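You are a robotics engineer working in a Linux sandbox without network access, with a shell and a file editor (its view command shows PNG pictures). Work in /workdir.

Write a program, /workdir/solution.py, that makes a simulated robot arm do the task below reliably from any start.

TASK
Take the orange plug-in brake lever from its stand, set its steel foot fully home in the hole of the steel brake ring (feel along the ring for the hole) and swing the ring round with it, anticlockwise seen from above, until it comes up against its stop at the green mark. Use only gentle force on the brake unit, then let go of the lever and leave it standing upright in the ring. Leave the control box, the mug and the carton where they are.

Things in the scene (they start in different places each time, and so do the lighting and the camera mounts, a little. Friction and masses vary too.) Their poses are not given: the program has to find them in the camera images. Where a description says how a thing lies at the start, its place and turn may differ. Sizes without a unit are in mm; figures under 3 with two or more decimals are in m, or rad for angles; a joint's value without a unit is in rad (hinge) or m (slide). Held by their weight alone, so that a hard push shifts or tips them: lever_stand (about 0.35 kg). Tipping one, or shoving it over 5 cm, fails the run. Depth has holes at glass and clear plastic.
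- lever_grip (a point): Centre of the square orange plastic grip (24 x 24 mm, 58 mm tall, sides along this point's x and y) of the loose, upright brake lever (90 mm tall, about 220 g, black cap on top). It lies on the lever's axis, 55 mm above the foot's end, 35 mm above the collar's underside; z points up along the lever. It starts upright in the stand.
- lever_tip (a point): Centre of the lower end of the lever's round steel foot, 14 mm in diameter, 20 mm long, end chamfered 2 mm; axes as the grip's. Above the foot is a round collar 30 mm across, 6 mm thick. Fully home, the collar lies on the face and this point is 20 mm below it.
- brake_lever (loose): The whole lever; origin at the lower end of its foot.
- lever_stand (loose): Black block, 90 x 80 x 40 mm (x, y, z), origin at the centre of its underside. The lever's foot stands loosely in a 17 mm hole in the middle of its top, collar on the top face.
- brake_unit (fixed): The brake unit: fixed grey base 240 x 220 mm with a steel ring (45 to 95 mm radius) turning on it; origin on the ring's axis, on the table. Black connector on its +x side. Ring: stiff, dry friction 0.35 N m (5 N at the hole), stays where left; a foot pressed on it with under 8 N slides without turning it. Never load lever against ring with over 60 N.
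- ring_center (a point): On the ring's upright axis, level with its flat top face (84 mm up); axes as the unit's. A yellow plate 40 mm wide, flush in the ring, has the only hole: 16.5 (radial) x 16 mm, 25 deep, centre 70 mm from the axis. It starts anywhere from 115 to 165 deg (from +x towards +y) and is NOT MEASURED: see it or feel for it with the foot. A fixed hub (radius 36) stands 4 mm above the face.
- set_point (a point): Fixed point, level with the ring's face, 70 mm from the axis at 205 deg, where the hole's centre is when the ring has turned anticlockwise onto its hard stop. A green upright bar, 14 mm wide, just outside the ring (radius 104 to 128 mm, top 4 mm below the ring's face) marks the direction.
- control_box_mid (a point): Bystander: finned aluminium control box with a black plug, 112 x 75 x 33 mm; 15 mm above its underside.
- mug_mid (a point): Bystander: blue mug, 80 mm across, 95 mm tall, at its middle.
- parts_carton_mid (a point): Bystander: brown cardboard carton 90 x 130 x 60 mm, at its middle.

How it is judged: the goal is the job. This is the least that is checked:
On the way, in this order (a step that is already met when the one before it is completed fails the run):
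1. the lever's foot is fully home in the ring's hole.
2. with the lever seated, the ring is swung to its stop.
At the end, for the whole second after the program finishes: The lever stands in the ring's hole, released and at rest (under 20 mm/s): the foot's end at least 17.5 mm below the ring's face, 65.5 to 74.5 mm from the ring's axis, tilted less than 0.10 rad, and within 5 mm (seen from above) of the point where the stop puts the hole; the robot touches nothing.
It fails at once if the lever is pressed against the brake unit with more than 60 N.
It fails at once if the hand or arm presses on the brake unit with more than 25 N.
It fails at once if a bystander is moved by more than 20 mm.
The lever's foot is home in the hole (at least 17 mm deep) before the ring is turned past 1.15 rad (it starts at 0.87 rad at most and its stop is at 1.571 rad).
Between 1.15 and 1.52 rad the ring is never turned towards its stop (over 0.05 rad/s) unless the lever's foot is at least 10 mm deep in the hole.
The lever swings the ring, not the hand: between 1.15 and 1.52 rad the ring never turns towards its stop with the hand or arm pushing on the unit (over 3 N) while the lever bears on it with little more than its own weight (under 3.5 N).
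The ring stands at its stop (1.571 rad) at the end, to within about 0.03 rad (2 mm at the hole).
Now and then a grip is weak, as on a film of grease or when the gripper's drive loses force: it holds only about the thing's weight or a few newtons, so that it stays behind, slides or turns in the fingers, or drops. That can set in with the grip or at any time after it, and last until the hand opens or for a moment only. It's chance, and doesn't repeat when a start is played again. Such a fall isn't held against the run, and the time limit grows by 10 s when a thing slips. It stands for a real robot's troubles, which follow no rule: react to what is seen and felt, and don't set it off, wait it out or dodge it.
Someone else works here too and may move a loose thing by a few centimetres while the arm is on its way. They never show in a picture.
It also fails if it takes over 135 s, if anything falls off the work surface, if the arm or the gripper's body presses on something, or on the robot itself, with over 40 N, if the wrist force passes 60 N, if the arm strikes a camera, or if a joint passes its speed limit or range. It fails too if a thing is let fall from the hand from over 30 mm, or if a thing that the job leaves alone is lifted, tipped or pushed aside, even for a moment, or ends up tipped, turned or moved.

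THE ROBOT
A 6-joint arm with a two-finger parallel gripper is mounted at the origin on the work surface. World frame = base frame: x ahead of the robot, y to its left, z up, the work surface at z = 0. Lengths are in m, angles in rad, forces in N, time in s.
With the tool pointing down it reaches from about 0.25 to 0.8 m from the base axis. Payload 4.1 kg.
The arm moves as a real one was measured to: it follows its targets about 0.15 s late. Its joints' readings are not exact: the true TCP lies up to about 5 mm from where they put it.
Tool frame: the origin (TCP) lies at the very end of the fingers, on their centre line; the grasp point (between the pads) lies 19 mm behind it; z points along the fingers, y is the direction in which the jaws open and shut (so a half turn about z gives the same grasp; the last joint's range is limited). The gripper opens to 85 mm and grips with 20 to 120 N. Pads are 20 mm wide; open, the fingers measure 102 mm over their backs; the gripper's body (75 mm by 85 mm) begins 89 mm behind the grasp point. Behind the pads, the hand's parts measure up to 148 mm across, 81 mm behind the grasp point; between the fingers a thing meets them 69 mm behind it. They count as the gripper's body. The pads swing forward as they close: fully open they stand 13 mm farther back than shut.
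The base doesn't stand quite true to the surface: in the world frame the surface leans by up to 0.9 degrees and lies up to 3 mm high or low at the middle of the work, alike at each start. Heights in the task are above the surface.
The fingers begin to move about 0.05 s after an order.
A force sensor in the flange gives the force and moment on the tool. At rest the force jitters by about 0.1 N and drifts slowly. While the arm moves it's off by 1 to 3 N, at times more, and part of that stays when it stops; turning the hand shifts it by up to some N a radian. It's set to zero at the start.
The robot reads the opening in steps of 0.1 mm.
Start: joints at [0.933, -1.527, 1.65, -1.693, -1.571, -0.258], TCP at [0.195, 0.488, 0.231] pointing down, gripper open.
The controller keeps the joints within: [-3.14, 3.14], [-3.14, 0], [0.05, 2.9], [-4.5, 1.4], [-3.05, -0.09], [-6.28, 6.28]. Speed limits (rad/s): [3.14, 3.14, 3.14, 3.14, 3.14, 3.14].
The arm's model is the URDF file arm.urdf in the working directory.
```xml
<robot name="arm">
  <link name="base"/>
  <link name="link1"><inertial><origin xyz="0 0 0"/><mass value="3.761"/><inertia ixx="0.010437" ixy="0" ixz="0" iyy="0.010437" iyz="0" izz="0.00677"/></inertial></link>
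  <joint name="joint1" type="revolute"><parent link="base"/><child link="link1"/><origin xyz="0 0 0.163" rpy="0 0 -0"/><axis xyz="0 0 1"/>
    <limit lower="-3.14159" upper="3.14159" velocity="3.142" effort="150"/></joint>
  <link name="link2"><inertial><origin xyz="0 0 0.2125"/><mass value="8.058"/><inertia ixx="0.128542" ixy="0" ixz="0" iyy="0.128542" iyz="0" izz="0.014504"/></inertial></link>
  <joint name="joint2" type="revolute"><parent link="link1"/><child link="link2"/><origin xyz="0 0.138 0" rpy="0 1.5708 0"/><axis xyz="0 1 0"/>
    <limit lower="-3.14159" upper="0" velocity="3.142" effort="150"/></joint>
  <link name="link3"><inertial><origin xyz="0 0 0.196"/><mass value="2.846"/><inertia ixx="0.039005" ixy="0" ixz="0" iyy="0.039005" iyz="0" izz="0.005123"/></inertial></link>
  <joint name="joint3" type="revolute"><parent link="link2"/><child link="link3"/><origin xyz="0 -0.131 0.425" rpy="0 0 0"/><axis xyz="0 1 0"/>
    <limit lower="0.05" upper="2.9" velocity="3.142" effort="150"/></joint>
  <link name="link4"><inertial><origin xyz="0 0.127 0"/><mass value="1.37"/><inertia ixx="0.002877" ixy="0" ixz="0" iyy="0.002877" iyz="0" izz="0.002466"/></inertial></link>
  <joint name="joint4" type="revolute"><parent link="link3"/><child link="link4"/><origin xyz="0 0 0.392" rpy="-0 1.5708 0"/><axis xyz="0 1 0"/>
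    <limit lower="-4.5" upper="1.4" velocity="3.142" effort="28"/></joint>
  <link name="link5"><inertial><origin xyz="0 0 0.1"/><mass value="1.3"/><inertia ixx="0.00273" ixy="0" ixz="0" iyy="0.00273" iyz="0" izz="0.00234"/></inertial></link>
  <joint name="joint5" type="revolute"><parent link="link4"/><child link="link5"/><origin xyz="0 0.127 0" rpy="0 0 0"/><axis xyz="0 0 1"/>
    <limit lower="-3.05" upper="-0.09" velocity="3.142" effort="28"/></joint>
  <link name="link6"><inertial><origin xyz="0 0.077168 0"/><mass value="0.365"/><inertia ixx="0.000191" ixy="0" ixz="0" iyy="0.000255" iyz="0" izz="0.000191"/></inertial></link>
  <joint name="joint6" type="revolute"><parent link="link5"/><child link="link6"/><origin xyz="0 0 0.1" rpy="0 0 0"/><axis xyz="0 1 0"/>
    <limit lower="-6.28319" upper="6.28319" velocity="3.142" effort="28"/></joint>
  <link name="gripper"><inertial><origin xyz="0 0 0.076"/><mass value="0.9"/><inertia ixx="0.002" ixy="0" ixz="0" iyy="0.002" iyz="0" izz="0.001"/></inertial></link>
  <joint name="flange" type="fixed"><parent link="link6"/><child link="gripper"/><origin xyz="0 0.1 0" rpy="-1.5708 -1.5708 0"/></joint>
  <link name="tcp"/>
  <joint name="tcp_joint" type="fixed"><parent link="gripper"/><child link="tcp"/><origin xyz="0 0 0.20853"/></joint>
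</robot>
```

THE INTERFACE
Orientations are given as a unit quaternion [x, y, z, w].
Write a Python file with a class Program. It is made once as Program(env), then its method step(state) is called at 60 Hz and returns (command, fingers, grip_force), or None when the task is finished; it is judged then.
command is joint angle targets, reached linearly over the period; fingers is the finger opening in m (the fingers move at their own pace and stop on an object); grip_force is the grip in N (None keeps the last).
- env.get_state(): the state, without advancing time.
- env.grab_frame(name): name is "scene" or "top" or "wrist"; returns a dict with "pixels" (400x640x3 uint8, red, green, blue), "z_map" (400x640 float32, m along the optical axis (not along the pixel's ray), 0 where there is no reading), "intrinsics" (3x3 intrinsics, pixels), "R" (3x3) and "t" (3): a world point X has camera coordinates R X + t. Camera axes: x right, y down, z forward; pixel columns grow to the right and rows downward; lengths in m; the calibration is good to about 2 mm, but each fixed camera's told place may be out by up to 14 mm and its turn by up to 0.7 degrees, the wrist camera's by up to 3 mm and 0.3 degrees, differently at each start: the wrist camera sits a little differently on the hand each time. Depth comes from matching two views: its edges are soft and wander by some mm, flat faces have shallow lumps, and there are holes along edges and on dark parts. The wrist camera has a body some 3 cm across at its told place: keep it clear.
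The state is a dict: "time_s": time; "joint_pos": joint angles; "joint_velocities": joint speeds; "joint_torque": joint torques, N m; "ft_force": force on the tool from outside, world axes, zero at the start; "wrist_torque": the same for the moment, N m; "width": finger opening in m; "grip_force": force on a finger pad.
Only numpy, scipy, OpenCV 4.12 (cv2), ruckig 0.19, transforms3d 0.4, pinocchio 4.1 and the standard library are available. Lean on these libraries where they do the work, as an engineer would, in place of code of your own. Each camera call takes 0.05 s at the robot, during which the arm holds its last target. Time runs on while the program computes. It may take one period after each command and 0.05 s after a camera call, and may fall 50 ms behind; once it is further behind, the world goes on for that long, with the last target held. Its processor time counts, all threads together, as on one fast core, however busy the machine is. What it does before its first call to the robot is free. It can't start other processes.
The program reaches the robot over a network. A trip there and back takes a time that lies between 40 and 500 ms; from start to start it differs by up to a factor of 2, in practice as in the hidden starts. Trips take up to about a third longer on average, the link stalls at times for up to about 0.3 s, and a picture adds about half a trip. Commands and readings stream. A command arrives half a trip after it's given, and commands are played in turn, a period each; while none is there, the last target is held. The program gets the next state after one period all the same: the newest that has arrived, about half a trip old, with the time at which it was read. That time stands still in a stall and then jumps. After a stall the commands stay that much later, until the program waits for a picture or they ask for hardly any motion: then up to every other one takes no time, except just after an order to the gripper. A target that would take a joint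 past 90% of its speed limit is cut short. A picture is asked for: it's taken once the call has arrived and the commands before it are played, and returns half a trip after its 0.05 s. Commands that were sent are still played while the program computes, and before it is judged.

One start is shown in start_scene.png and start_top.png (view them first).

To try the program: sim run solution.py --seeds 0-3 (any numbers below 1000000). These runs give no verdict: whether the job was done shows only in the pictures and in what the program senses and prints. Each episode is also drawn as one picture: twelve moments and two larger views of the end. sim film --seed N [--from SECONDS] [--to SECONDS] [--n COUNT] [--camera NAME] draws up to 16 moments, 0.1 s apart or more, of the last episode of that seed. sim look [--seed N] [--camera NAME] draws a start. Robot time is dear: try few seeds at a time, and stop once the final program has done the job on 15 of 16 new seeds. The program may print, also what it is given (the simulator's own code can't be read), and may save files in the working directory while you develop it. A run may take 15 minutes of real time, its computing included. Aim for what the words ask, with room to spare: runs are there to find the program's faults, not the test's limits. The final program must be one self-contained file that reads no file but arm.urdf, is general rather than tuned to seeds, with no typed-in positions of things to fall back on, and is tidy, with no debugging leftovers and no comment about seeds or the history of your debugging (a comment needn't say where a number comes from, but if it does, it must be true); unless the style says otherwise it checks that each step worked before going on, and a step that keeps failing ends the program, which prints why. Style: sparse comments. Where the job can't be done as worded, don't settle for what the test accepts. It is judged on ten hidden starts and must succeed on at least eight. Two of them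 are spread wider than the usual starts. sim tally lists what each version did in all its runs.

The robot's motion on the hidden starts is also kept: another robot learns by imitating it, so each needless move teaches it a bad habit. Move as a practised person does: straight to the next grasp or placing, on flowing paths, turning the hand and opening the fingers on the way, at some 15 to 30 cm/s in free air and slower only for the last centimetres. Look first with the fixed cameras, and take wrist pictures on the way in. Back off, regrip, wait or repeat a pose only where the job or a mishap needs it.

View /workdir/start_scene.png

View /workdir/start_top.png

```bash
cd /workdir; ls -la; sim --help; sim run --help; sim look --help; sim film --help; nproc; python -V; python -c "import matplotlib; print('mpl')"
```

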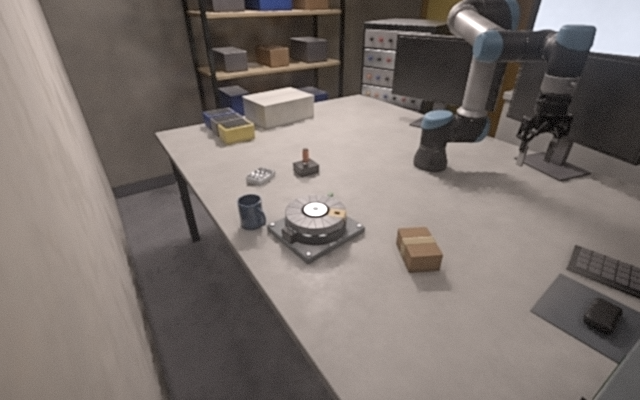

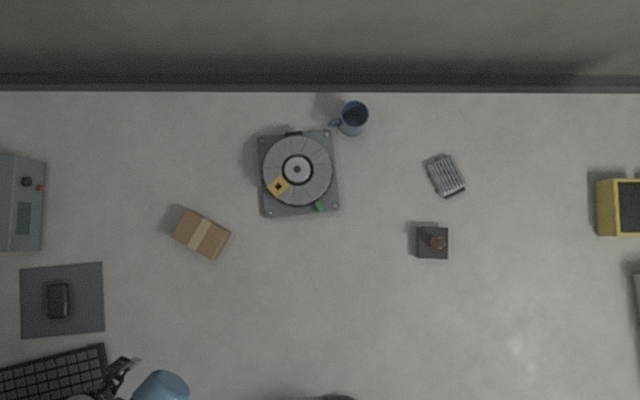

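```text
total 676
drwxr-xr-x  3 agent agent   4096 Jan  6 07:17 .
drwxr-xr-x 23 root  root    4096 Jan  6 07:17 ..
-rw-r--r--  1 agent agent   2854 Jan  1  1970 arm.urdf
drwxr-xr-x  2 agent agent   4096 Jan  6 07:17 pics
-rw-r--r--  1 agent agent 348261 Jan  1  1970 start_scene.png
-rw-r--r--  1 agent agent 319624 Jan  1  1970 start_top.png
usage: sim [-h] {run,look,film,tally} ...

positional arguments:
  {run,look,film,tally}

options:
  -h, --help            show this help message and exit
usage: sim run [-h] [--seeds SEEDS] [--film] program

positional arguments:
  program

options:
  -h, --help     show this help message and exit
  --seeds SEEDS
  --film
usage: sim look [-h] [--seed SEED] [--camera CAMERA]

options:
  -h, --help       show this help message and exit
  --seed SEED
  --camera CAMERA
usage: sim film [-h] [--seed SEED] [--from START] [--to STOP] [--n N]
                [--camera CAMERA]

options:
  -h, --help       show this help message and exit
  --seed SEED
  --from START
  --to STOP
  --n N
  --camera CAMERA
4
Python 3.13.15
Traceback (most recent call last):
  File "<string>", line 1, in <module>
    import matplotlib; print('mpl')
    ^^^^^^^^^^^^^^^^^
ModuleNotFoundError: No module named 'matplotlib'
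```

```bash
cd /workdir; for s in 1 2 3; do sim look --seed $s --camera top; done; sim look --seed 1 --camera wrist; ls pics; sim tally; python -c "import cv2, pinocchio, ruckig, scipy; print(cv2.__version__, scipy.__version__)"
```

```text
picture: /workdir/pics/look_1.png
picture: /workdir/pics/look_2.png
picture: /workdir/pics/look_3.png
picture: /workdir/pics/look_4.png
look_1.png
look_2.png
look_3.png
look_4.png
no runs yet
4.12.0 1.16.1
```

```bash
cd /workdir; python -c "
import cv2,numpy as np
im=[cv2.imread(f'pics/look_{i}.png') for i in range(1,5)]
print([i.shape for i in im])
cv2.imwrite('m.png',np.vstack([np.hstack(im[:2]),np.hstack(im[2:])]))"
```

View /workdir/m.png

```text
[(400, 640, 3), (400, 640, 3), (400, 640, 3), (400, 640, 3)]
```

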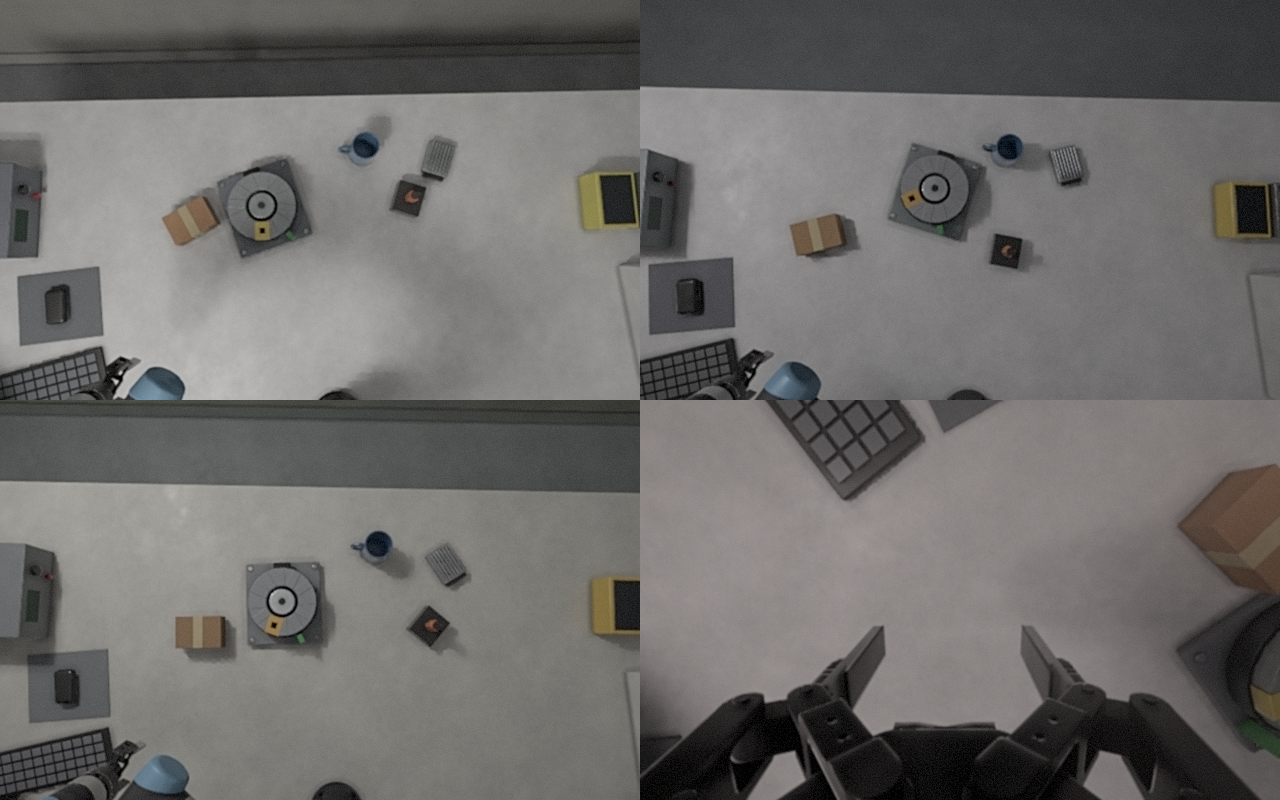

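```bash
cd /workdir; mkdir -p data; cat > probe0.py <<'E'
import numpy as np, pickle, os, time
class Program:
    def __init__(s, env):
        s.env=env; s.n=0
        d={'state':env.get_state()}
        for c in ('top','scene','wrist'):
            d[c]=env.grab_frame(c); print(c, env.get_state()['time_s'])
        i=len([f for f in os.listdir('data') if f.startswith('start')])
        pickle.dump(d,open(f'data/start_{time.time():.3f}.pkl','wb'))
        s.q=d['state']['joint_pos']; print(d['state'])
    def step(s,st):
        s.n+=1
        if s.n<4: print(st['time_s'])
        if s.n>10: return None
        return s.q,0.085,None
E
sim run probe0.py --seeds 0-5; ls data
```

```text
seed 0: ran (3.18 s)
  peaks (forces smoothed over 0.04 s; joint_speed as a share of its limit): {'wrist_N': 0.05, 'joint_speed': 0.0}
  printed:
    top 0.3333
    scene 0.875
    wrist 1.3583
    {'time_s': 0.0, 'joint_pos': array([ 0.932892, -1.527108,  1.649604, -1.6932  , -1.5708  , -0.258108]), 'joint_velocities': array([ 0.00136558, -0.00087046, -0.00218595, -0.00101239, -0.00215204,
           -0.00031035]), 'joint_torque': array([-1.39387705e-01, -2.50102774e+01, -2.29389627e+01, -2.54291075e+00,
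           -8.51828370e-03,  1.23601194e-02]), 'ft_force': array([0., 0., 0.]), 'wrist_torque': array([-3.23651807e-05, -4.55388432e-04,  2.75469198e-04]), 'grip_force': 0.0, 'width': 0.08536}
    1.3583
    1.375
    1.3917
seed 1: ran (3.02 s)
  peaks (forces smoothed over 0.04 s; joint_speed as a share of its limit): {'wrist_N': 0.05, 'joint_speed': 0.0}
  printed:
    top 0.3333
    scene 0.7417
    wrist 1.1667
    {'time_s': 0.0, 'joint_pos': array([ 0.932904, -1.527096,  1.649604, -1.6932  , -1.5708  , -0.258096]), 'joint_velocities': array([-3.49930236e-04,  3.38860574e-04, -1.82005983e-03, -8.31655520e-05,
            2.62169550e-03,  1.85423320e-03]), 'joint_torque': array([ -0.13263618, -25.05110385, -22.92355337,  -2.53828711,
             0.02588599,   0.02889951]), 'ft_force': array([0., 0., 0.]), 'wrist_torque': array([0.00527821, 0.0035186 , 0.00198889]), 'grip_force': 0.0, 'width': 0.08536}
    1.1667
    1.1833
    1.2
seed 2: ran (2.87 s)
  peaks (forces smoothed over 0.04 s; joint_speed as a share of its limit): {'wrist_N': 0.05, 'joint_speed': 0.0}
  printed:
    top 0.3083
    scene 0.7167
    wrist 1.1083
    {'time_s': 0.0, 'joint_pos': array([ 0.932904, -1.527096,  1.649604, -1.6932  , -1.5708  , -0.258096]), 'joint_velocities': array([-0.00065929, -0.00121001,  0.00187592,  0.00091515,  0.00141965,
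           -0.00213448]), 'joint_torque': array([-1.39275859e-01, -2.50785478e+01, -2.29401794e+01, -2.54353141e+00,
           -5.69323162e-03, -2.25204026e-02]), 'ft_force': array([0., 0., 0.]), 'wrist_torque': array([-8.10265254e-05,  7.66808724e-04,  5.78245437e-04]), 'grip_force': 0.0, 'width': 0.08536}
    1.1083
    1.125
    1.1417
seed 3: ran (3.23 s)
  peaks (forces smoothed over 0.04 s; joint_speed as a share of its limit): {'wrist_N': 0.04, 'joint_speed': 0.0}
  printed:
    top 0.3833
    scene 0.85
    wrist 1.4417
    {'time_s': 0.0, 'joint_pos': array([ 0.932904, -1.527096,  1.649604, -1.6932  , -1.570788, -0.258096]), 'joint_velocities': array([-0.00106784,  0.00114105,  0.00056985,  0.00140897, -0.00057361,
           -0.0015519 ]), 'joint_torque': array([-1.65333999e-01, -2.51246565e+01, -2.29471935e+01, -2.50860210e+00,
            8.99857947e-03, -4.55830871e-03]), 'ft_force': array([0., 0., 0.]), 'wrist_torque': array([-0.00415524,  0.00065083,  0.00316765]), 'grip_force': 0.0, 'width': 0.08536}
    1.4417
    1.4583
    1.475
seed 4: ran (3.77 s)
  peaks (forces smoothed over 0.04 s; joint_speed as a share of its limit): {'wrist_N': 0.05, 'joint_speed': 0.0}
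  printed:
    top 0.45
    scene 1.2167
    wrist 1.8333
    {'time_s': 0.0, 'joint_pos': array([ 0.932904, -1.527096,  1.649604, -1.6932  , -1.5708  , -0.258096]), 'joint_velocities': array([-0.00014608,  0.000489  , -0.00040726, -0.00108726, -0.00122853,
            0.00027976]), 'joint_torque': array([-1.44705519e-01, -2.51027045e+01, -2.29473329e+01, -2.53118484e+00,
           -3.35367779e-02, -1.71307480e-02]), 'ft_force': array([0., 0., 0.]), 'wrist_torque': array([ 0.00073711, -0.00137864,  0.00645134]), 'grip_force': 0.0, 'width': 0.08536}
    1.8333
    1.85
    1.8583
seed 5: ran (3.05 s)
  peaks (forces smoothed over 0.04 s; joint_speed as a share of its limit): {'wrist_N': 0.05, 'joint_speed': 0.0}
  printed:
    top 0.45
    scene 0.9
    wrist 1.3167
    {'time_s': 0.0, 'joint_pos': array([ 0.932904, -1.527108,  1.649604, -1.693212, -1.5708  , -0.258108]), 'joint_velocities': array([ 0.00079915,  0.0025197 , -0.00091108, -0.00219409,  0.00068105,
           -0.00034936]), 'joint_torque': array([-1.41625916e-01, -2.51597666e+01, -2.29785172e+01, -2.51683490e+00,
           -4.18929895e-02,  1.44013167e-02]), 'ft_force': array([0., 0., 0.]), 'wrist_torque': array([-0.00620871, -0.00218367, -0.00052969]), 'grip_force': 0.0, 'width': 0.08536}
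    1.3167
    1.3333
    1.35
seed 0 drawn, picture: /workdir/pics/film_6_0.png
seed 1 drawn, picture: /workdir/pics/film_6_1.png
seed 2 drawn, picture: /workdir/pics/film_6_2.png
seed 3 drawn, picture: /workdir/pics/film_6_3.png
seed 4 drawn, picture: /workdir/pics/film_6_4.png
seed 5 drawn, picture: /workdir/pics/film_6_5.png
6 run
start_1799219936.912.pkl
start_1799219936.962.pkl
start_1799219936.964.pkl
start_1799219938.251.pkl
start_1799219943.311.pkl
start_1799219943.808.pkl
```

```bash
cd /workdir; cat > an0.py <<'E'
import numpy as np, pickle, glob, cv2, pinocchio as pin
np.set_printoptions(precision=4,suppress=True,linewidth=150)
m=pin.buildModelFromUrdf('arm.urdf'); D=m.createData(); f=m.getFrameId('tcp')
rows=[]
for fn in sorted(glob.glob('data/start*')):
    d=pickle.load(open(fn,'rb'))
    pin.framesForwardKinematics(m,D,d['state']['joint_pos']); T=D.oMf[f]
    for c in ('top','scene','wrist'):
        F=d[c]; p=-F['R'].T@F['t']
        print(c,p,F['R'][2],F['intrinsics'][[0,1,0,1],[0,1,2,2]], F.keys() if not rows else '')
    print('cam in tool',T.rotation.T@(p-T.translation)); print(T.rotation.T@F['R'].T)
    F=d['top']; z=F['z_map']; K=F['intrinsics']; v,u=np.mgrid[:400,:640]
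    P=(np.dstack([(u-K[0,2])/K[0,0]*z,(v-K[1,2])/K[1,1]*z,z])-F['t'])@F['R']
    h=cv2.applyColorMap(np.clip((P[...,2]+.02)/.14*255,0,255).astype('u1'),cv2.COLORMAP_JET); h[z==0]=0
    rows.append(np.hstack([cv2.resize(x[90:300,180:500],None,fx=2.5,fy=2.5,interpolation=cv2.INTER_CUBIC) for x in (F['pixels'][...,::-1],h)]))
print(T)
cv2.imwrite('m.png',np.vstack(rows[:3]))
E
python an0.py
```

View /workdir/m.png

```text
top [0.4826 0.0685 1.2287] [ 0.1057  0.0122 -0.9943] [414.0006 414.0006 309.8729 200.0707] dict_keys(['pixels', 'z_map', 'intrinsics', 'R', 't'])
scene [1.1421 0.8433 0.6585] [-0.4821 -0.6857 -0.5453] [331.8841 331.8841 325.65   196.4791] dict_keys(['pixels', 'z_map', 'intrinsics', 'R', 't'])
wrist [0.2222 0.5489 0.4198] [-0.0839 -0.211  -0.9739] [294.5651 294.5651 320.658  196.1831] dict_keys(['pixels', 'z_map', 'intrinsics', 'R', 't'])
cam in tool [ 0.0672  0.0029 -0.1887]
[[-0.0002 -0.9739 -0.2269]
 [ 1.     -0.0003  0.0003]
 [-0.0004 -0.2269  0.9739]]
top [0.5011 0.0815 1.2429] [ 0.1044 -0.0165 -0.9944] [414.0006 414.0006 309.8729 200.0707] 
scene [1.1527 0.8748 0.6825] [-0.4655 -0.6973 -0.545 ] [331.8841 331.8841 325.65   196.4791] 
wrist [0.2222 0.5489 0.4198] [-0.0839 -0.211  -0.9739] [294.5651 294.5651 320.658  196.1831] 
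cam in tool [ 0.0672  0.0029 -0.1887]
[[-0.0002 -0.9739 -0.2269]
 [ 1.     -0.0003  0.0003]
 [-0.0004 -0.2269  0.9739]]
top [0.5132 0.0652 1.242 ] [ 0.0706  0.0119 -0.9974] [414.0006 414.0006 309.8729 200.0707] 
scene [1.1545 0.8612 0.6842] [-0.4674 -0.6963 -0.5447] [331.8841 331.8841 325.65   196.4791] 
wrist [0.2222 0.5489 0.4198] [-0.0839 -0.211  -0.9739] [294.5651 294.5651 320.658  196.1831] 
cam in tool [ 0.0672  0.0029 -0.1887]
[[-0.0002 -0.9739 -0.2269]
 [ 1.     -0.0003  0.0003]
 [-0.0004 -0.2269  0.9739]]
top [0.5099 0.055  1.2137] [ 0.0955  0.0035 -0.9954] [414.0006 414.0006 309.8729 200.0707] 
scene [1.1361 0.8621 0.7046] [-0.4716 -0.6859 -0.5543] [331.8841 331.8841 325.65   196.4791] 
wrist [0.2222 0.5489 0.4198] [-0.0839 -0.211  -0.9739] [294.5651 294.5651 320.658  196.1831] 
cam in tool [ 0.0672  0.0029 -0.1887]
[[-0.0002 -0.9739 -0.2269]
 [ 1.     -0.0003  0.0003]
 [-0.0004 -0.2269  0.9739]]
top [0.4966 0.0778 1.2186] [ 0.0925 -0.0131 -0.9956] [414.0006 414.0006 309.8729 200.0707] 
scene [1.1461 0.855  0.6871] [-0.4604 -0.7081 -0.5354] [331.8841 331.8841 325.65   196.4791] 
wrist [0.2222 0.5489 0.4198] [-0.0839 -0.211  -0.9739] [294.5651 294.5651 320.658  196.1831] 
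cam in tool [ 0.0672  0.0029 -0.1887]
[[-0.0002 -0.9739 -0.2269]
 [ 1.     -0.0003  0.0003]
 [-0.0004 -0.2269  0.9739]]
top [0.4853 0.0542 1.2285] [ 0.1081  0.0226 -0.9939] [414.0006 414.0006 309.8729 200.0707] 
scene [1.1513 0.8838 0.6909] [-0.4884 -0.6927 -0.5307] [331.8841 331.8841 325.65   196.4791] 
wrist [0.2222 0.5489 0.4198] [-0.0839 -0.211  -0.9739] [294.5651 294.5651 320.658  196.1831] 
cam in tool [ 0.0672  0.0029 -0.1887]
[[-0.0002 -0.9739 -0.2269]
 [ 1.     -0.0003  0.0003]
 [-0.0004 -0.2269  0.9739]]
  R =
    0.370728     0.928742 -6.01395e-05
    0.928742    -0.370728 -9.32621e-05
-0.000108912 -2.12791e-05           -1
  p = 0.194627 0.487575 0.231148
```

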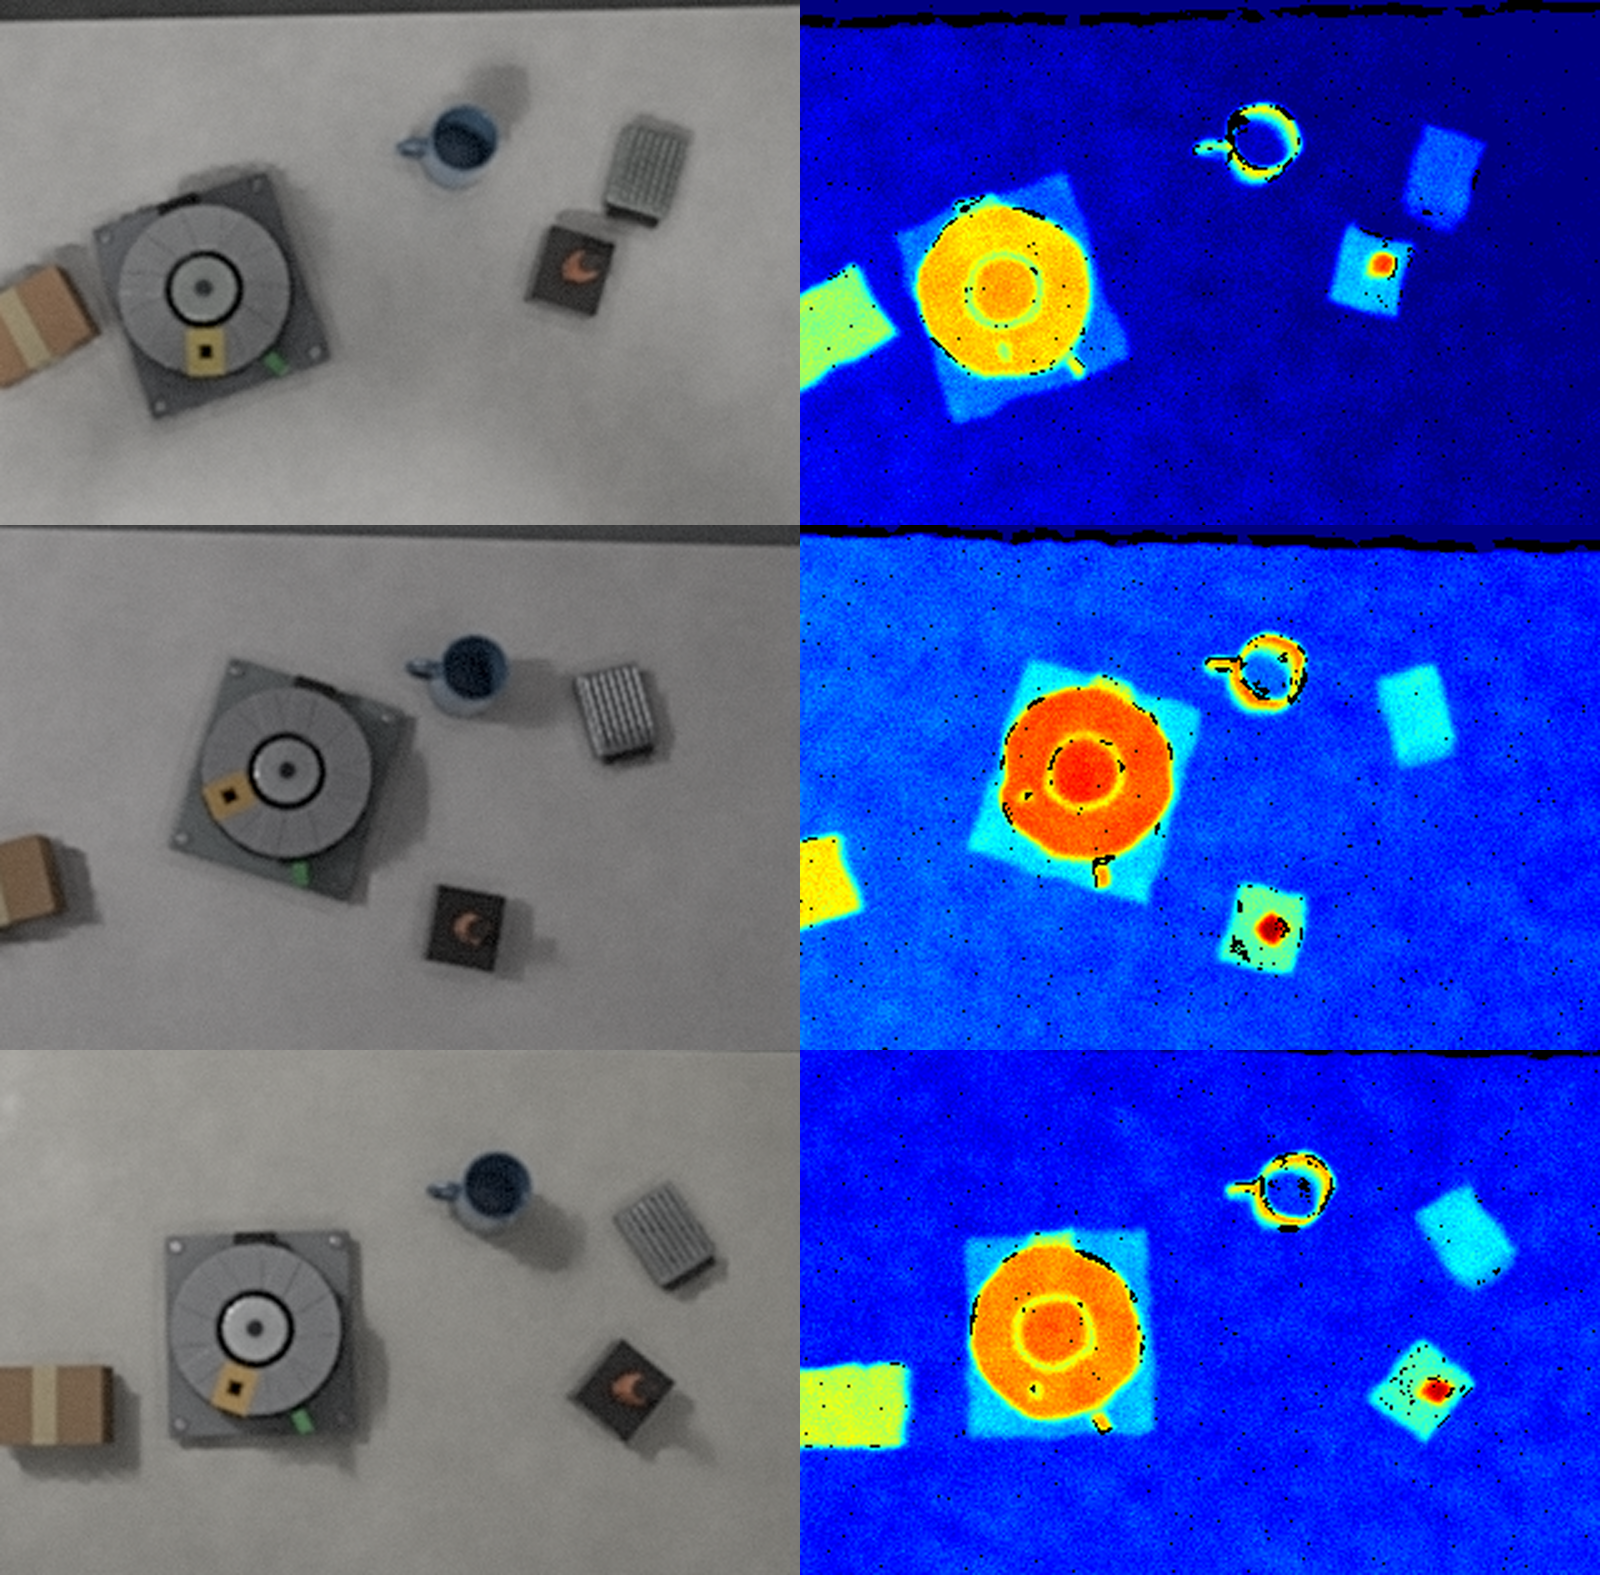

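```bash
cd /workdir; cat > an1.py <<'E'
import numpy as np, pickle, glob, cv2
np.set_printoptions(precision=4,suppress=True,linewidth=150)
rows=[]
for fn in sorted(glob.glob('data/start*')):
    d=pickle.load(open(fn,'rb'))
    F=d['top']; z=F['z_map']; K=F['intrinsics']; v,u=np.mgrid[:400,:640]
    P=(np.dstack([(u-K[0,2])/K[0,0]*z,(v-K[1,2])/K[1,1]*z,z])-F['t'])@F['R']
    m=(z>0)&(P[...,0]>.25)&(P[...,0]<.8)&(abs(P[...,1])<.55)
    Q=P[m]; k=abs(Q[:,2]-np.median(Q[:,2]))<.02
    for t in (.01,.006,.005):
        A=np.c_[Q[:,:2]-[.5,0],np.ones(len(Q))]; c=np.linalg.lstsq(A[k],Q[k,2],rcond=None)[0]; k=abs(A@c-Q[:,2])<t
    H=P[...,2]-((P[...,0]-.5)*c[0]+P[...,1]*c[1]+c[2])
    print(c, np.median(H[m&(H>.07)&(H<.1)]), np.median(F['pixels'][m],0))
    hsv=cv2.cvtColor(cv2.GaussianBlur(F['pixels'],(0,0),.8),cv2.COLOR_RGB2HSV)
    n,l,s,ce=cv2.connectedComponentsWithStats(((hsv[...,1]>80)&(hsv[...,2]>50)&m).astype('u1'))
    for i in range(1,n):
        if s[i,4]>8:
            print('   ',s[i,4],np.median(hsv[l==i],0),np.median(P[l==i],0),np.median(H[l==i]))
E
python an1.py
```

```text
[-0.0075  0.0164 -0.0125] 0.08353690802280538 [140. 139. 137.]
    142 [105.  104.   78.5] [ 0.7889 -0.0962  0.0381] 0.05436292489126804
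    105 [106.  99.  56.] [ 0.7624 -0.0749 -0.0099] 0.005790935089615859
    104 [ 9.  98.5 98. ] [ 0.6054 -0.1985  0.0573] 0.07398083914132261
    624 [ 14.  96. 122.] [0.5741 0.3924 0.0519] 0.05844167543657225
    480 [ 14.  97. 131.] [0.5357 0.4609 0.0546] 0.0598117587926541
    218 [ 23. 105. 126.] [0.5245 0.219  0.0729] 0.08206371524020678
    150 [102.  84.  81.] [0.2692 0.3109 0.5606] 0.5662037601174436
    39 [102.  84.  71.] [0.2645 0.3033 0.5285] 0.5342406773194887
[-0.0004  0.0091  0.0063] 0.08310422871225145 [121. 119. 119.]
    59 [106. 108.  62.] [ 0.783  -0.132   0.0723] 0.06722942059467304
    226 [ 18. 111. 118.] [0.6282 0.1698 0.0892] 0.08120360247304612
    619 [ 15.  93. 107.] [0.5321 0.3975 0.0682] 0.058210072201468455
    468 [ 15.  95. 109.] [0.5107 0.4744 0.0694] 0.058780677842993526
    36 [ 9. 86. 80.] [ 0.4855 -0.0922  0.1084] 0.1029161435956349
    396 [103.   86.5  60. ] [0.2866 0.2972 0.5655] 0.5562707886950073
[-0.0067 -0.0014  0.0009] 0.08290450871788732 [130. 129. 124.]
    35 [106. 100.  60.] [ 0.7688 -0.1423  0.0611] 0.061842477190063555
    243 [ 19. 107. 142.] [0.5206 0.1801 0.0806] 0.07998357517426864
    391 [ 15.  89. 115.] [0.4974 0.4338 0.0605] 0.060172659763667063
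    553 [ 15.  89. 114.] [0.5021 0.3543 0.0587] 0.05838323748054705
    114 [  9.  104.5  82. ] [ 0.5331 -0.2595  0.0675] 0.06646032085113432
    43 [102.  83.  80.] [0.26   0.2788 0.5665] 0.564386106106012
[-0.0089  0.0085  0.0036] 0.08320036281871454 [138. 135. 130.]
    324 [106. 105.  62.] [ 0.7689 -0.1324  0.0311] 0.031015963160928896
    233 [ 22. 104. 161.] [0.5552 0.0786 0.0869] 0.08304810046828806
    92 [ 10.  99. 105.] [ 0.5459 -0.2546  0.0834] 0.08237638448282203
    677 [ 14.  95. 151.] [0.5273 0.3779 0.0645] 0.05778407732871998
    448 [ 14.  94. 154.] [0.5257 0.459  0.0671] 0.0598646569936705
    31 [102.  81.  87.] [0.2901 0.3007 0.5747] 0.5666045774916241
    13 [102.  81.  84.] [0.2778 0.2878 0.5707] 0.5626824400376237
[-0.0058  0.0063 -0.0093] 0.08328896346011723 [123. 123. 120.]
    122 [105. 116.  65.] [ 0.7824 -0.1659  0.0562] 0.06807001561549776
    10 [106.   90.5  61. ] [ 0.7874 -0.1101  0.0591] 0.07074569696617208
    427 [ 16.  94. 118.] [0.5222 0.4163 0.054 ] 0.060678291198098734
    225 [ 23. 104. 132.] [0.5205 0.0948 0.0719] 0.0806479425088383
    602 [ 16.  94. 117.] [0.5129 0.3359 0.052 ] 0.05917081380940645
    120 [  8. 113.  83.] [ 0.52   -0.3387  0.0785] 0.09008425068036321
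    13 [64. 83. 92.] [0.4616 0.0155 0.063 ] 0.07197345156008897
    240 [102.  85.  70.] [0.2769 0.297  0.5601] 0.5662305218006125
    19 [102.  81. 110.] [0.2646 0.3008 0.5693] 0.575324192597984
[-0.008   0.0075 -0.0107] 0.08211898438623089 [147. 142. 141.]
    110 [106. 108.  69.] [ 0.7805 -0.132   0.0481] 0.06193412675893764
    16 [107.   87.5  52. ] [ 0.7623 -0.1159 -0.0103] 0.003304348658490332
    218 [ 20. 107. 136.] [0.658 0.173 0.07 ] 0.08071194502093655
    442 [15. 97. 91.] [0.586  0.4639 0.0518] 0.05965000026075472
    579 [15. 97. 90.] [0.5747 0.3855 0.0494] 0.057796996840211584
    58 [  8.  101.5  75.5] [ 0.4686 -0.2119  0.0707] 0.0827798632701913
    170 [102.  82.  79.] [0.277  0.3327 0.5597] 0.5659490270820446
    12 [103.   82.   80.5] [0.2634 0.2863 0.548 ] 0.5546441495710616
```

```bash
cd /workdir; cat > probe1.py <<'E'
import numpy as np, pickle, os, time, cv2, pinocchio as pin
from scipy.spatial.transform import Rotation as Rot
def down(a):
    c,s=np.cos(a),np.sin(a); return np.array([[c,s,0],[s,-c,0],[0,0,-1.]])
def cloud(F):
    z=F['z_map']; K=F['intrinsics']; v,u=np.mgrid[:400,:640]
    return (np.dstack([(u-K[0,2])/K[0,0]*z,(v-K[1,2])/K[1,1]*z,z])-F['t'])@F['R']
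class Program:
    def __init__(s, env):
        s.env=env; s.m=pin.buildModelFromUrdf('arm.urdf'); s.d=s.m.createData(); s.f=s.m.getFrameId('tcp')
        s.st=env.get_state(); s.q=np.array(s.st['joint_pos']); s.p,s.R=s.fk(s.q); s.g=s.run(); s.log=[]; s.fr=[]
    def fk(s,q):
        pin.framesForwardKinematics(s.m,s.d,q); T=s.d.oMf[s.f]; return T.translation.copy(),T.rotation.copy()
    def go(s,p,R,T):
        p0,R0=s.p,s.R; w=pin.log3(R@R0.T); n=int(T*60)
        for i in range(1,n+1):
            u=i/n; u=u**3*(10-15*u+6*u*u); s.p=p0+u*(p-p0); s.R=pin.exp3(w*u)@R0
            for _ in range(2):
                a,b=s.fk(s.q); J=pin.computeFrameJacobian(s.m,s.d,s.q,s.f,pin.LOCAL_WORLD_ALIGNED)
                s.q=s.q+np.linalg.solve(J,np.r_[s.p-a,pin.log3(s.R@b.T)])
            yield
    def grab(s,c):
        F=s.env.grab_frame(c); F['st']=s.env.get_state(); F['cmd']=(s.p,s.R); s.fr.append(F); return F
    def run(s):
        F=s.grab('top'); P=cloud(F); z=F['z_map']
        m=(z>0)&(P[...,0]>.25)&(P[...,0]<.8)&(abs(P[...,1])<.55)
        hsv=cv2.cvtColor(cv2.GaussianBlur(F['pixels'],(0,0),.8),cv2.COLOR_RGB2HSV)
        L=np.median(P[m&(hsv[...,1]>80)&(hsv[...,0]<11)&(P[...,1]<.1)&(hsv[...,2]>50)],0)
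        Y=np.median(P[m&(hsv[...,1]>90)&(hsv[...,0]>17)&(hsv[...,0]<30)&(P[...,2]>.06)&(P[...,1]<.3)],0)
        print(L,Y)
        yield from s.go(np.array([L[0],L[1],.20]),down(-.5),4)
        s.grab('wrist'); s.grab('wrist')
        yield from s.go(np.array([L[0],L[1],.155]),down(-.5),1)
        s.grab('wrist')
        yield from s.go(np.array([Y[0],Y[1],.165]),down(-.7),2.5)
        s.grab('wrist'); s.grab('wrist')
        pickle.dump((s.fr,s.log),open(f'data/p1_{time.time():.3f}.pkl','wb'))
    def step(s,st):
        s.st=st
        try: next(s.g)
        except StopIteration: return None
        s.log.append((st,s.p))
        return s.q,0.085,None
E
sim run probe1.py --seeds 0-2; cat > an2.py <<'E'
import numpy as np, pickle, glob, cv2
from probe1 import cloud
np.set_printoptions(precision=4,suppress=True,linewidth=150)
for k,fn in enumerate(sorted(glob.glob('data/p1*'))):
    fr,log=pickle.load(open(fn,'rb')); rows=[]
    for F in fr[1:]:
        p,R=F['cmd']; print(R.T@(-F['R'].T@F['t']-p), F['st']['time_s'],F['st']['ft_force'])
    for F in (fr[1],fr[3],fr[4]):
        P=cloud(F); h=cv2.applyColorMap(np.clip((P[...,2]+.02)/.14*255,0,255).astype('u1'),cv2.COLORMAP_JET); h[F['z_map']==0]=0
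        rows.append(np.hstack([F['pixels'][...,::-1],h]))
    cv2.imwrite(f'm{k}.png',np.vstack(rows))
E
python an2.py
```

View /workdir/m0.png

```text
seed 0: ran (11.95 s)
  peaks (forces smoothed over 0.04 s; joint_speed as a share of its limit): {'wrist_N': 1.46, 'joint_speed': 0.31}
  printed:
    [ 0.54593881 -0.25457476  0.08344969] [0.55574117 0.07597175 0.0859186 ]
seed 1: ran (11.78 s)
  peaks (forces smoothed over 0.04 s; joint_speed as a share of its limit): {'wrist_N': 0.69, 'joint_speed': 0.28}
  printed:
    [ 0.60535467 -0.19848678  0.05730661] [0.52681593 0.21816355 0.07326356]
seed 2: ran (11.52 s)
  peaks (forces smoothed over 0.04 s; joint_speed as a share of its limit): {'wrist_N': 0.91, 'joint_speed': 0.25}
  printed:
    [ 0.48562158 -0.09273469  0.1071307 ] [0.62842844 0.16843811 0.08884045]
seed 0 drawn, picture: /workdir/pics/film_9_0.png
seed 1 drawn, picture: /workdir/pics/film_9_1.png
seed 2 drawn, picture: /workdir/pics/film_9_2.png
3 run
[ 0.0663  0.0022 -0.1887] 4.8583 [-4.8899  1.7093  0.2977]
[ 0.0672  0.0029 -0.1887] 5.35 [-4.8773  1.5341  0.1447]
[ 0.0672  0.0029 -0.1907] 6.825 [-4.7774  1.434   0.4545]
[ 0.0685  0.0039 -0.1886] 9.8167 [-5.1229  1.7341  0.4818]
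[ 0.0672  0.0029 -0.1887] 10.3417 [-5.1996  1.6981  0.0655]
[ 0.0665  0.0023 -0.1887] 4.8417 [ 3.4499 -5.8848 -0.0285]
[ 0.0672  0.0029 -0.1887] 5.425 [ 3.3722 -6.1434 -0.3012]
[ 0.0672  0.0029 -0.1902] 6.9583 [ 3.2673 -5.9493 -0.0135]
[ 0.0679  0.0038 -0.1886] 10.0167 [ 2.9471 -7.7887  0.3358]
[ 0.0672  0.0029 -0.1887] 10.4833 [ 3.437  -7.7106  0.3309]
[ 0.0664  0.0021 -0.1887] 4.7083 [-1.6934 -0.4804  0.5668]
[ 0.0672  0.0029 -0.1887] 5.1667 [-1.4881 -0.451   0.2007]
[ 0.0672  0.0029 -0.1901] 6.6667 [-2.2502 -0.8464  0.0329]
[ 0.0675  0.0043 -0.1886] 9.6167 [-2.3553 -0.9587  0.073 ]
[ 0.0672  0.0029 -0.1887] 10.1083 [-2.3588 -0.8184  0.1421]
```

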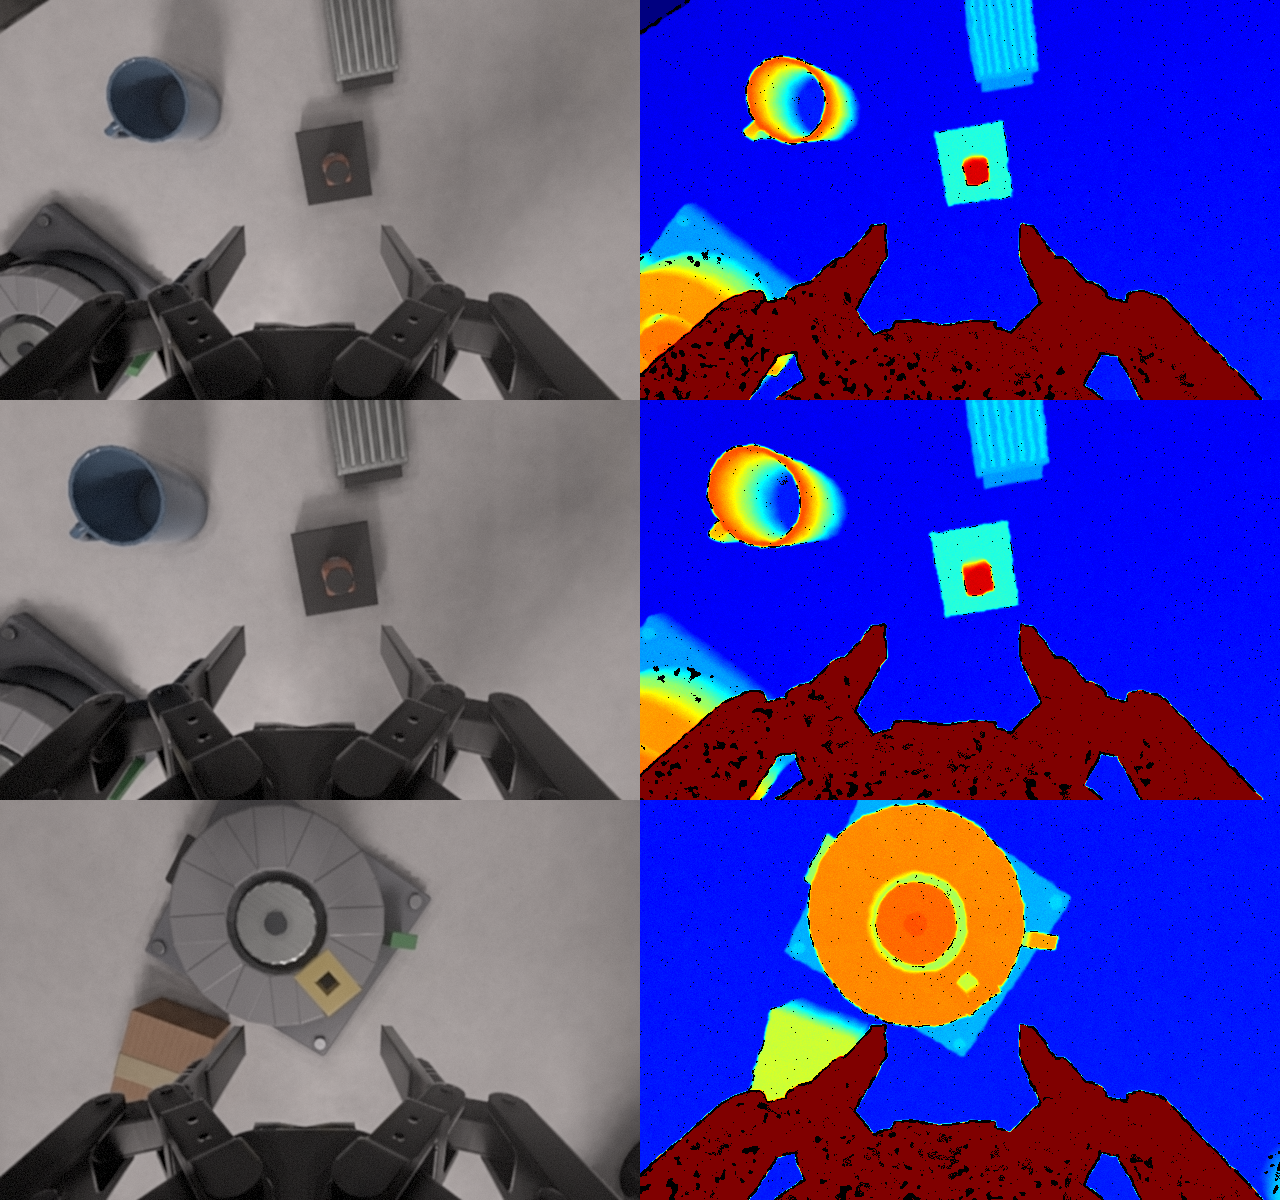

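```bash
cd /workdir; cat > plot.py <<'E'
import numpy as np, cv2
def plot(t,panels,fn,W=1500,H=260):
    out=[]
    for name,Y in panels:
        Y=np.asarray(Y,float).reshape(len(t),-1); im=np.full((H,W,3),255,'u1'); lo,hi=np.nanmin(Y),np.nanmax(Y); hi+=1e-6
        X=lambda a:(60+(np.asarray(a)-t[0])/(t[-1]-t[0])*(W-70)).astype(int); V=lambda a:(H-20-(np.asarray(a)-lo)/(hi-lo)*(H-40)).astype(int)
        for g in np.linspace(lo,hi,6):
            cv2.line(im,(60,int(V(g))),(W,int(V(g))),(220,)*3); cv2.putText(im,f'{g:.4g}',(0,int(V(g))),0,.4,(0,0,0))
        for g in np.arange(np.ceil(t[0]),t[-1],1 if t[-1]-t[0]<45 else 5):
            cv2.line(im,(int(X(g)),0),(int(X(g)),H),(220,)*3); cv2.putText(im,f'{g:.0f}',(int(X(g)),H-4),0,.4,(0,0,0))
        for k in range(Y.shape[1]): cv2.polylines(im,[np.c_[X(t),V(Y[:,k])].astype('i4')],False,[(0,0,255),(0,160,0),(255,0,0),(0,0,0),(200,0,200),(0,180,180)][k%6],1,cv2.LINE_AA)
        cv2.putText(im,name,(70,14),0,.5,(0,0,0)); out.append(im)
    cv2.imwrite(fn,np.vstack(out))
E
cat > an3.py <<'E'
import numpy as np, pickle, glob, cv2
from probe1 import cloud
from plot import plot
rows=[];pan=[]
for k,fn in enumerate(sorted(glob.glob('data/p1*'))):
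    fr,log=pickle.load(open(fn,'rb'))
    F=fr[3]; P=cloud(F); h=cv2.applyColorMap(np.clip((P[...,2]-.03)/.09*255,0,255).astype('u1'),cv2.COLORMAP_JET); h[F['z_map']==0]=0
    s=np.s_[110:230,270:400]
    rows.append(np.hstack([cv2.resize(x,None,fx=4,fy=4,interpolation=cv2.INTER_CUBIC) for x in (cv2.convertScaleAbs(F['pixels'][s][...,::-1],alpha=1.7),h[s],fr[4]['pixels'][s][...,::-1])]))
    t=np.array([l[0]['time_s'] for l in log])
    if k<2: plot(t,[('F',[l[0]['ft_force'] for l in log]),('M',[l[0]['wrist_torque'] for l in log])],f'p{k}.png')
cv2.imwrite('m.png',np.vstack(rows))
cv2.imwrite('p.png',np.vstack([cv2.imread(f'p{k}.png') for k in (0,1)]))
E
python an3.py
```

View /workdir/m.png

View /workdir/p.png

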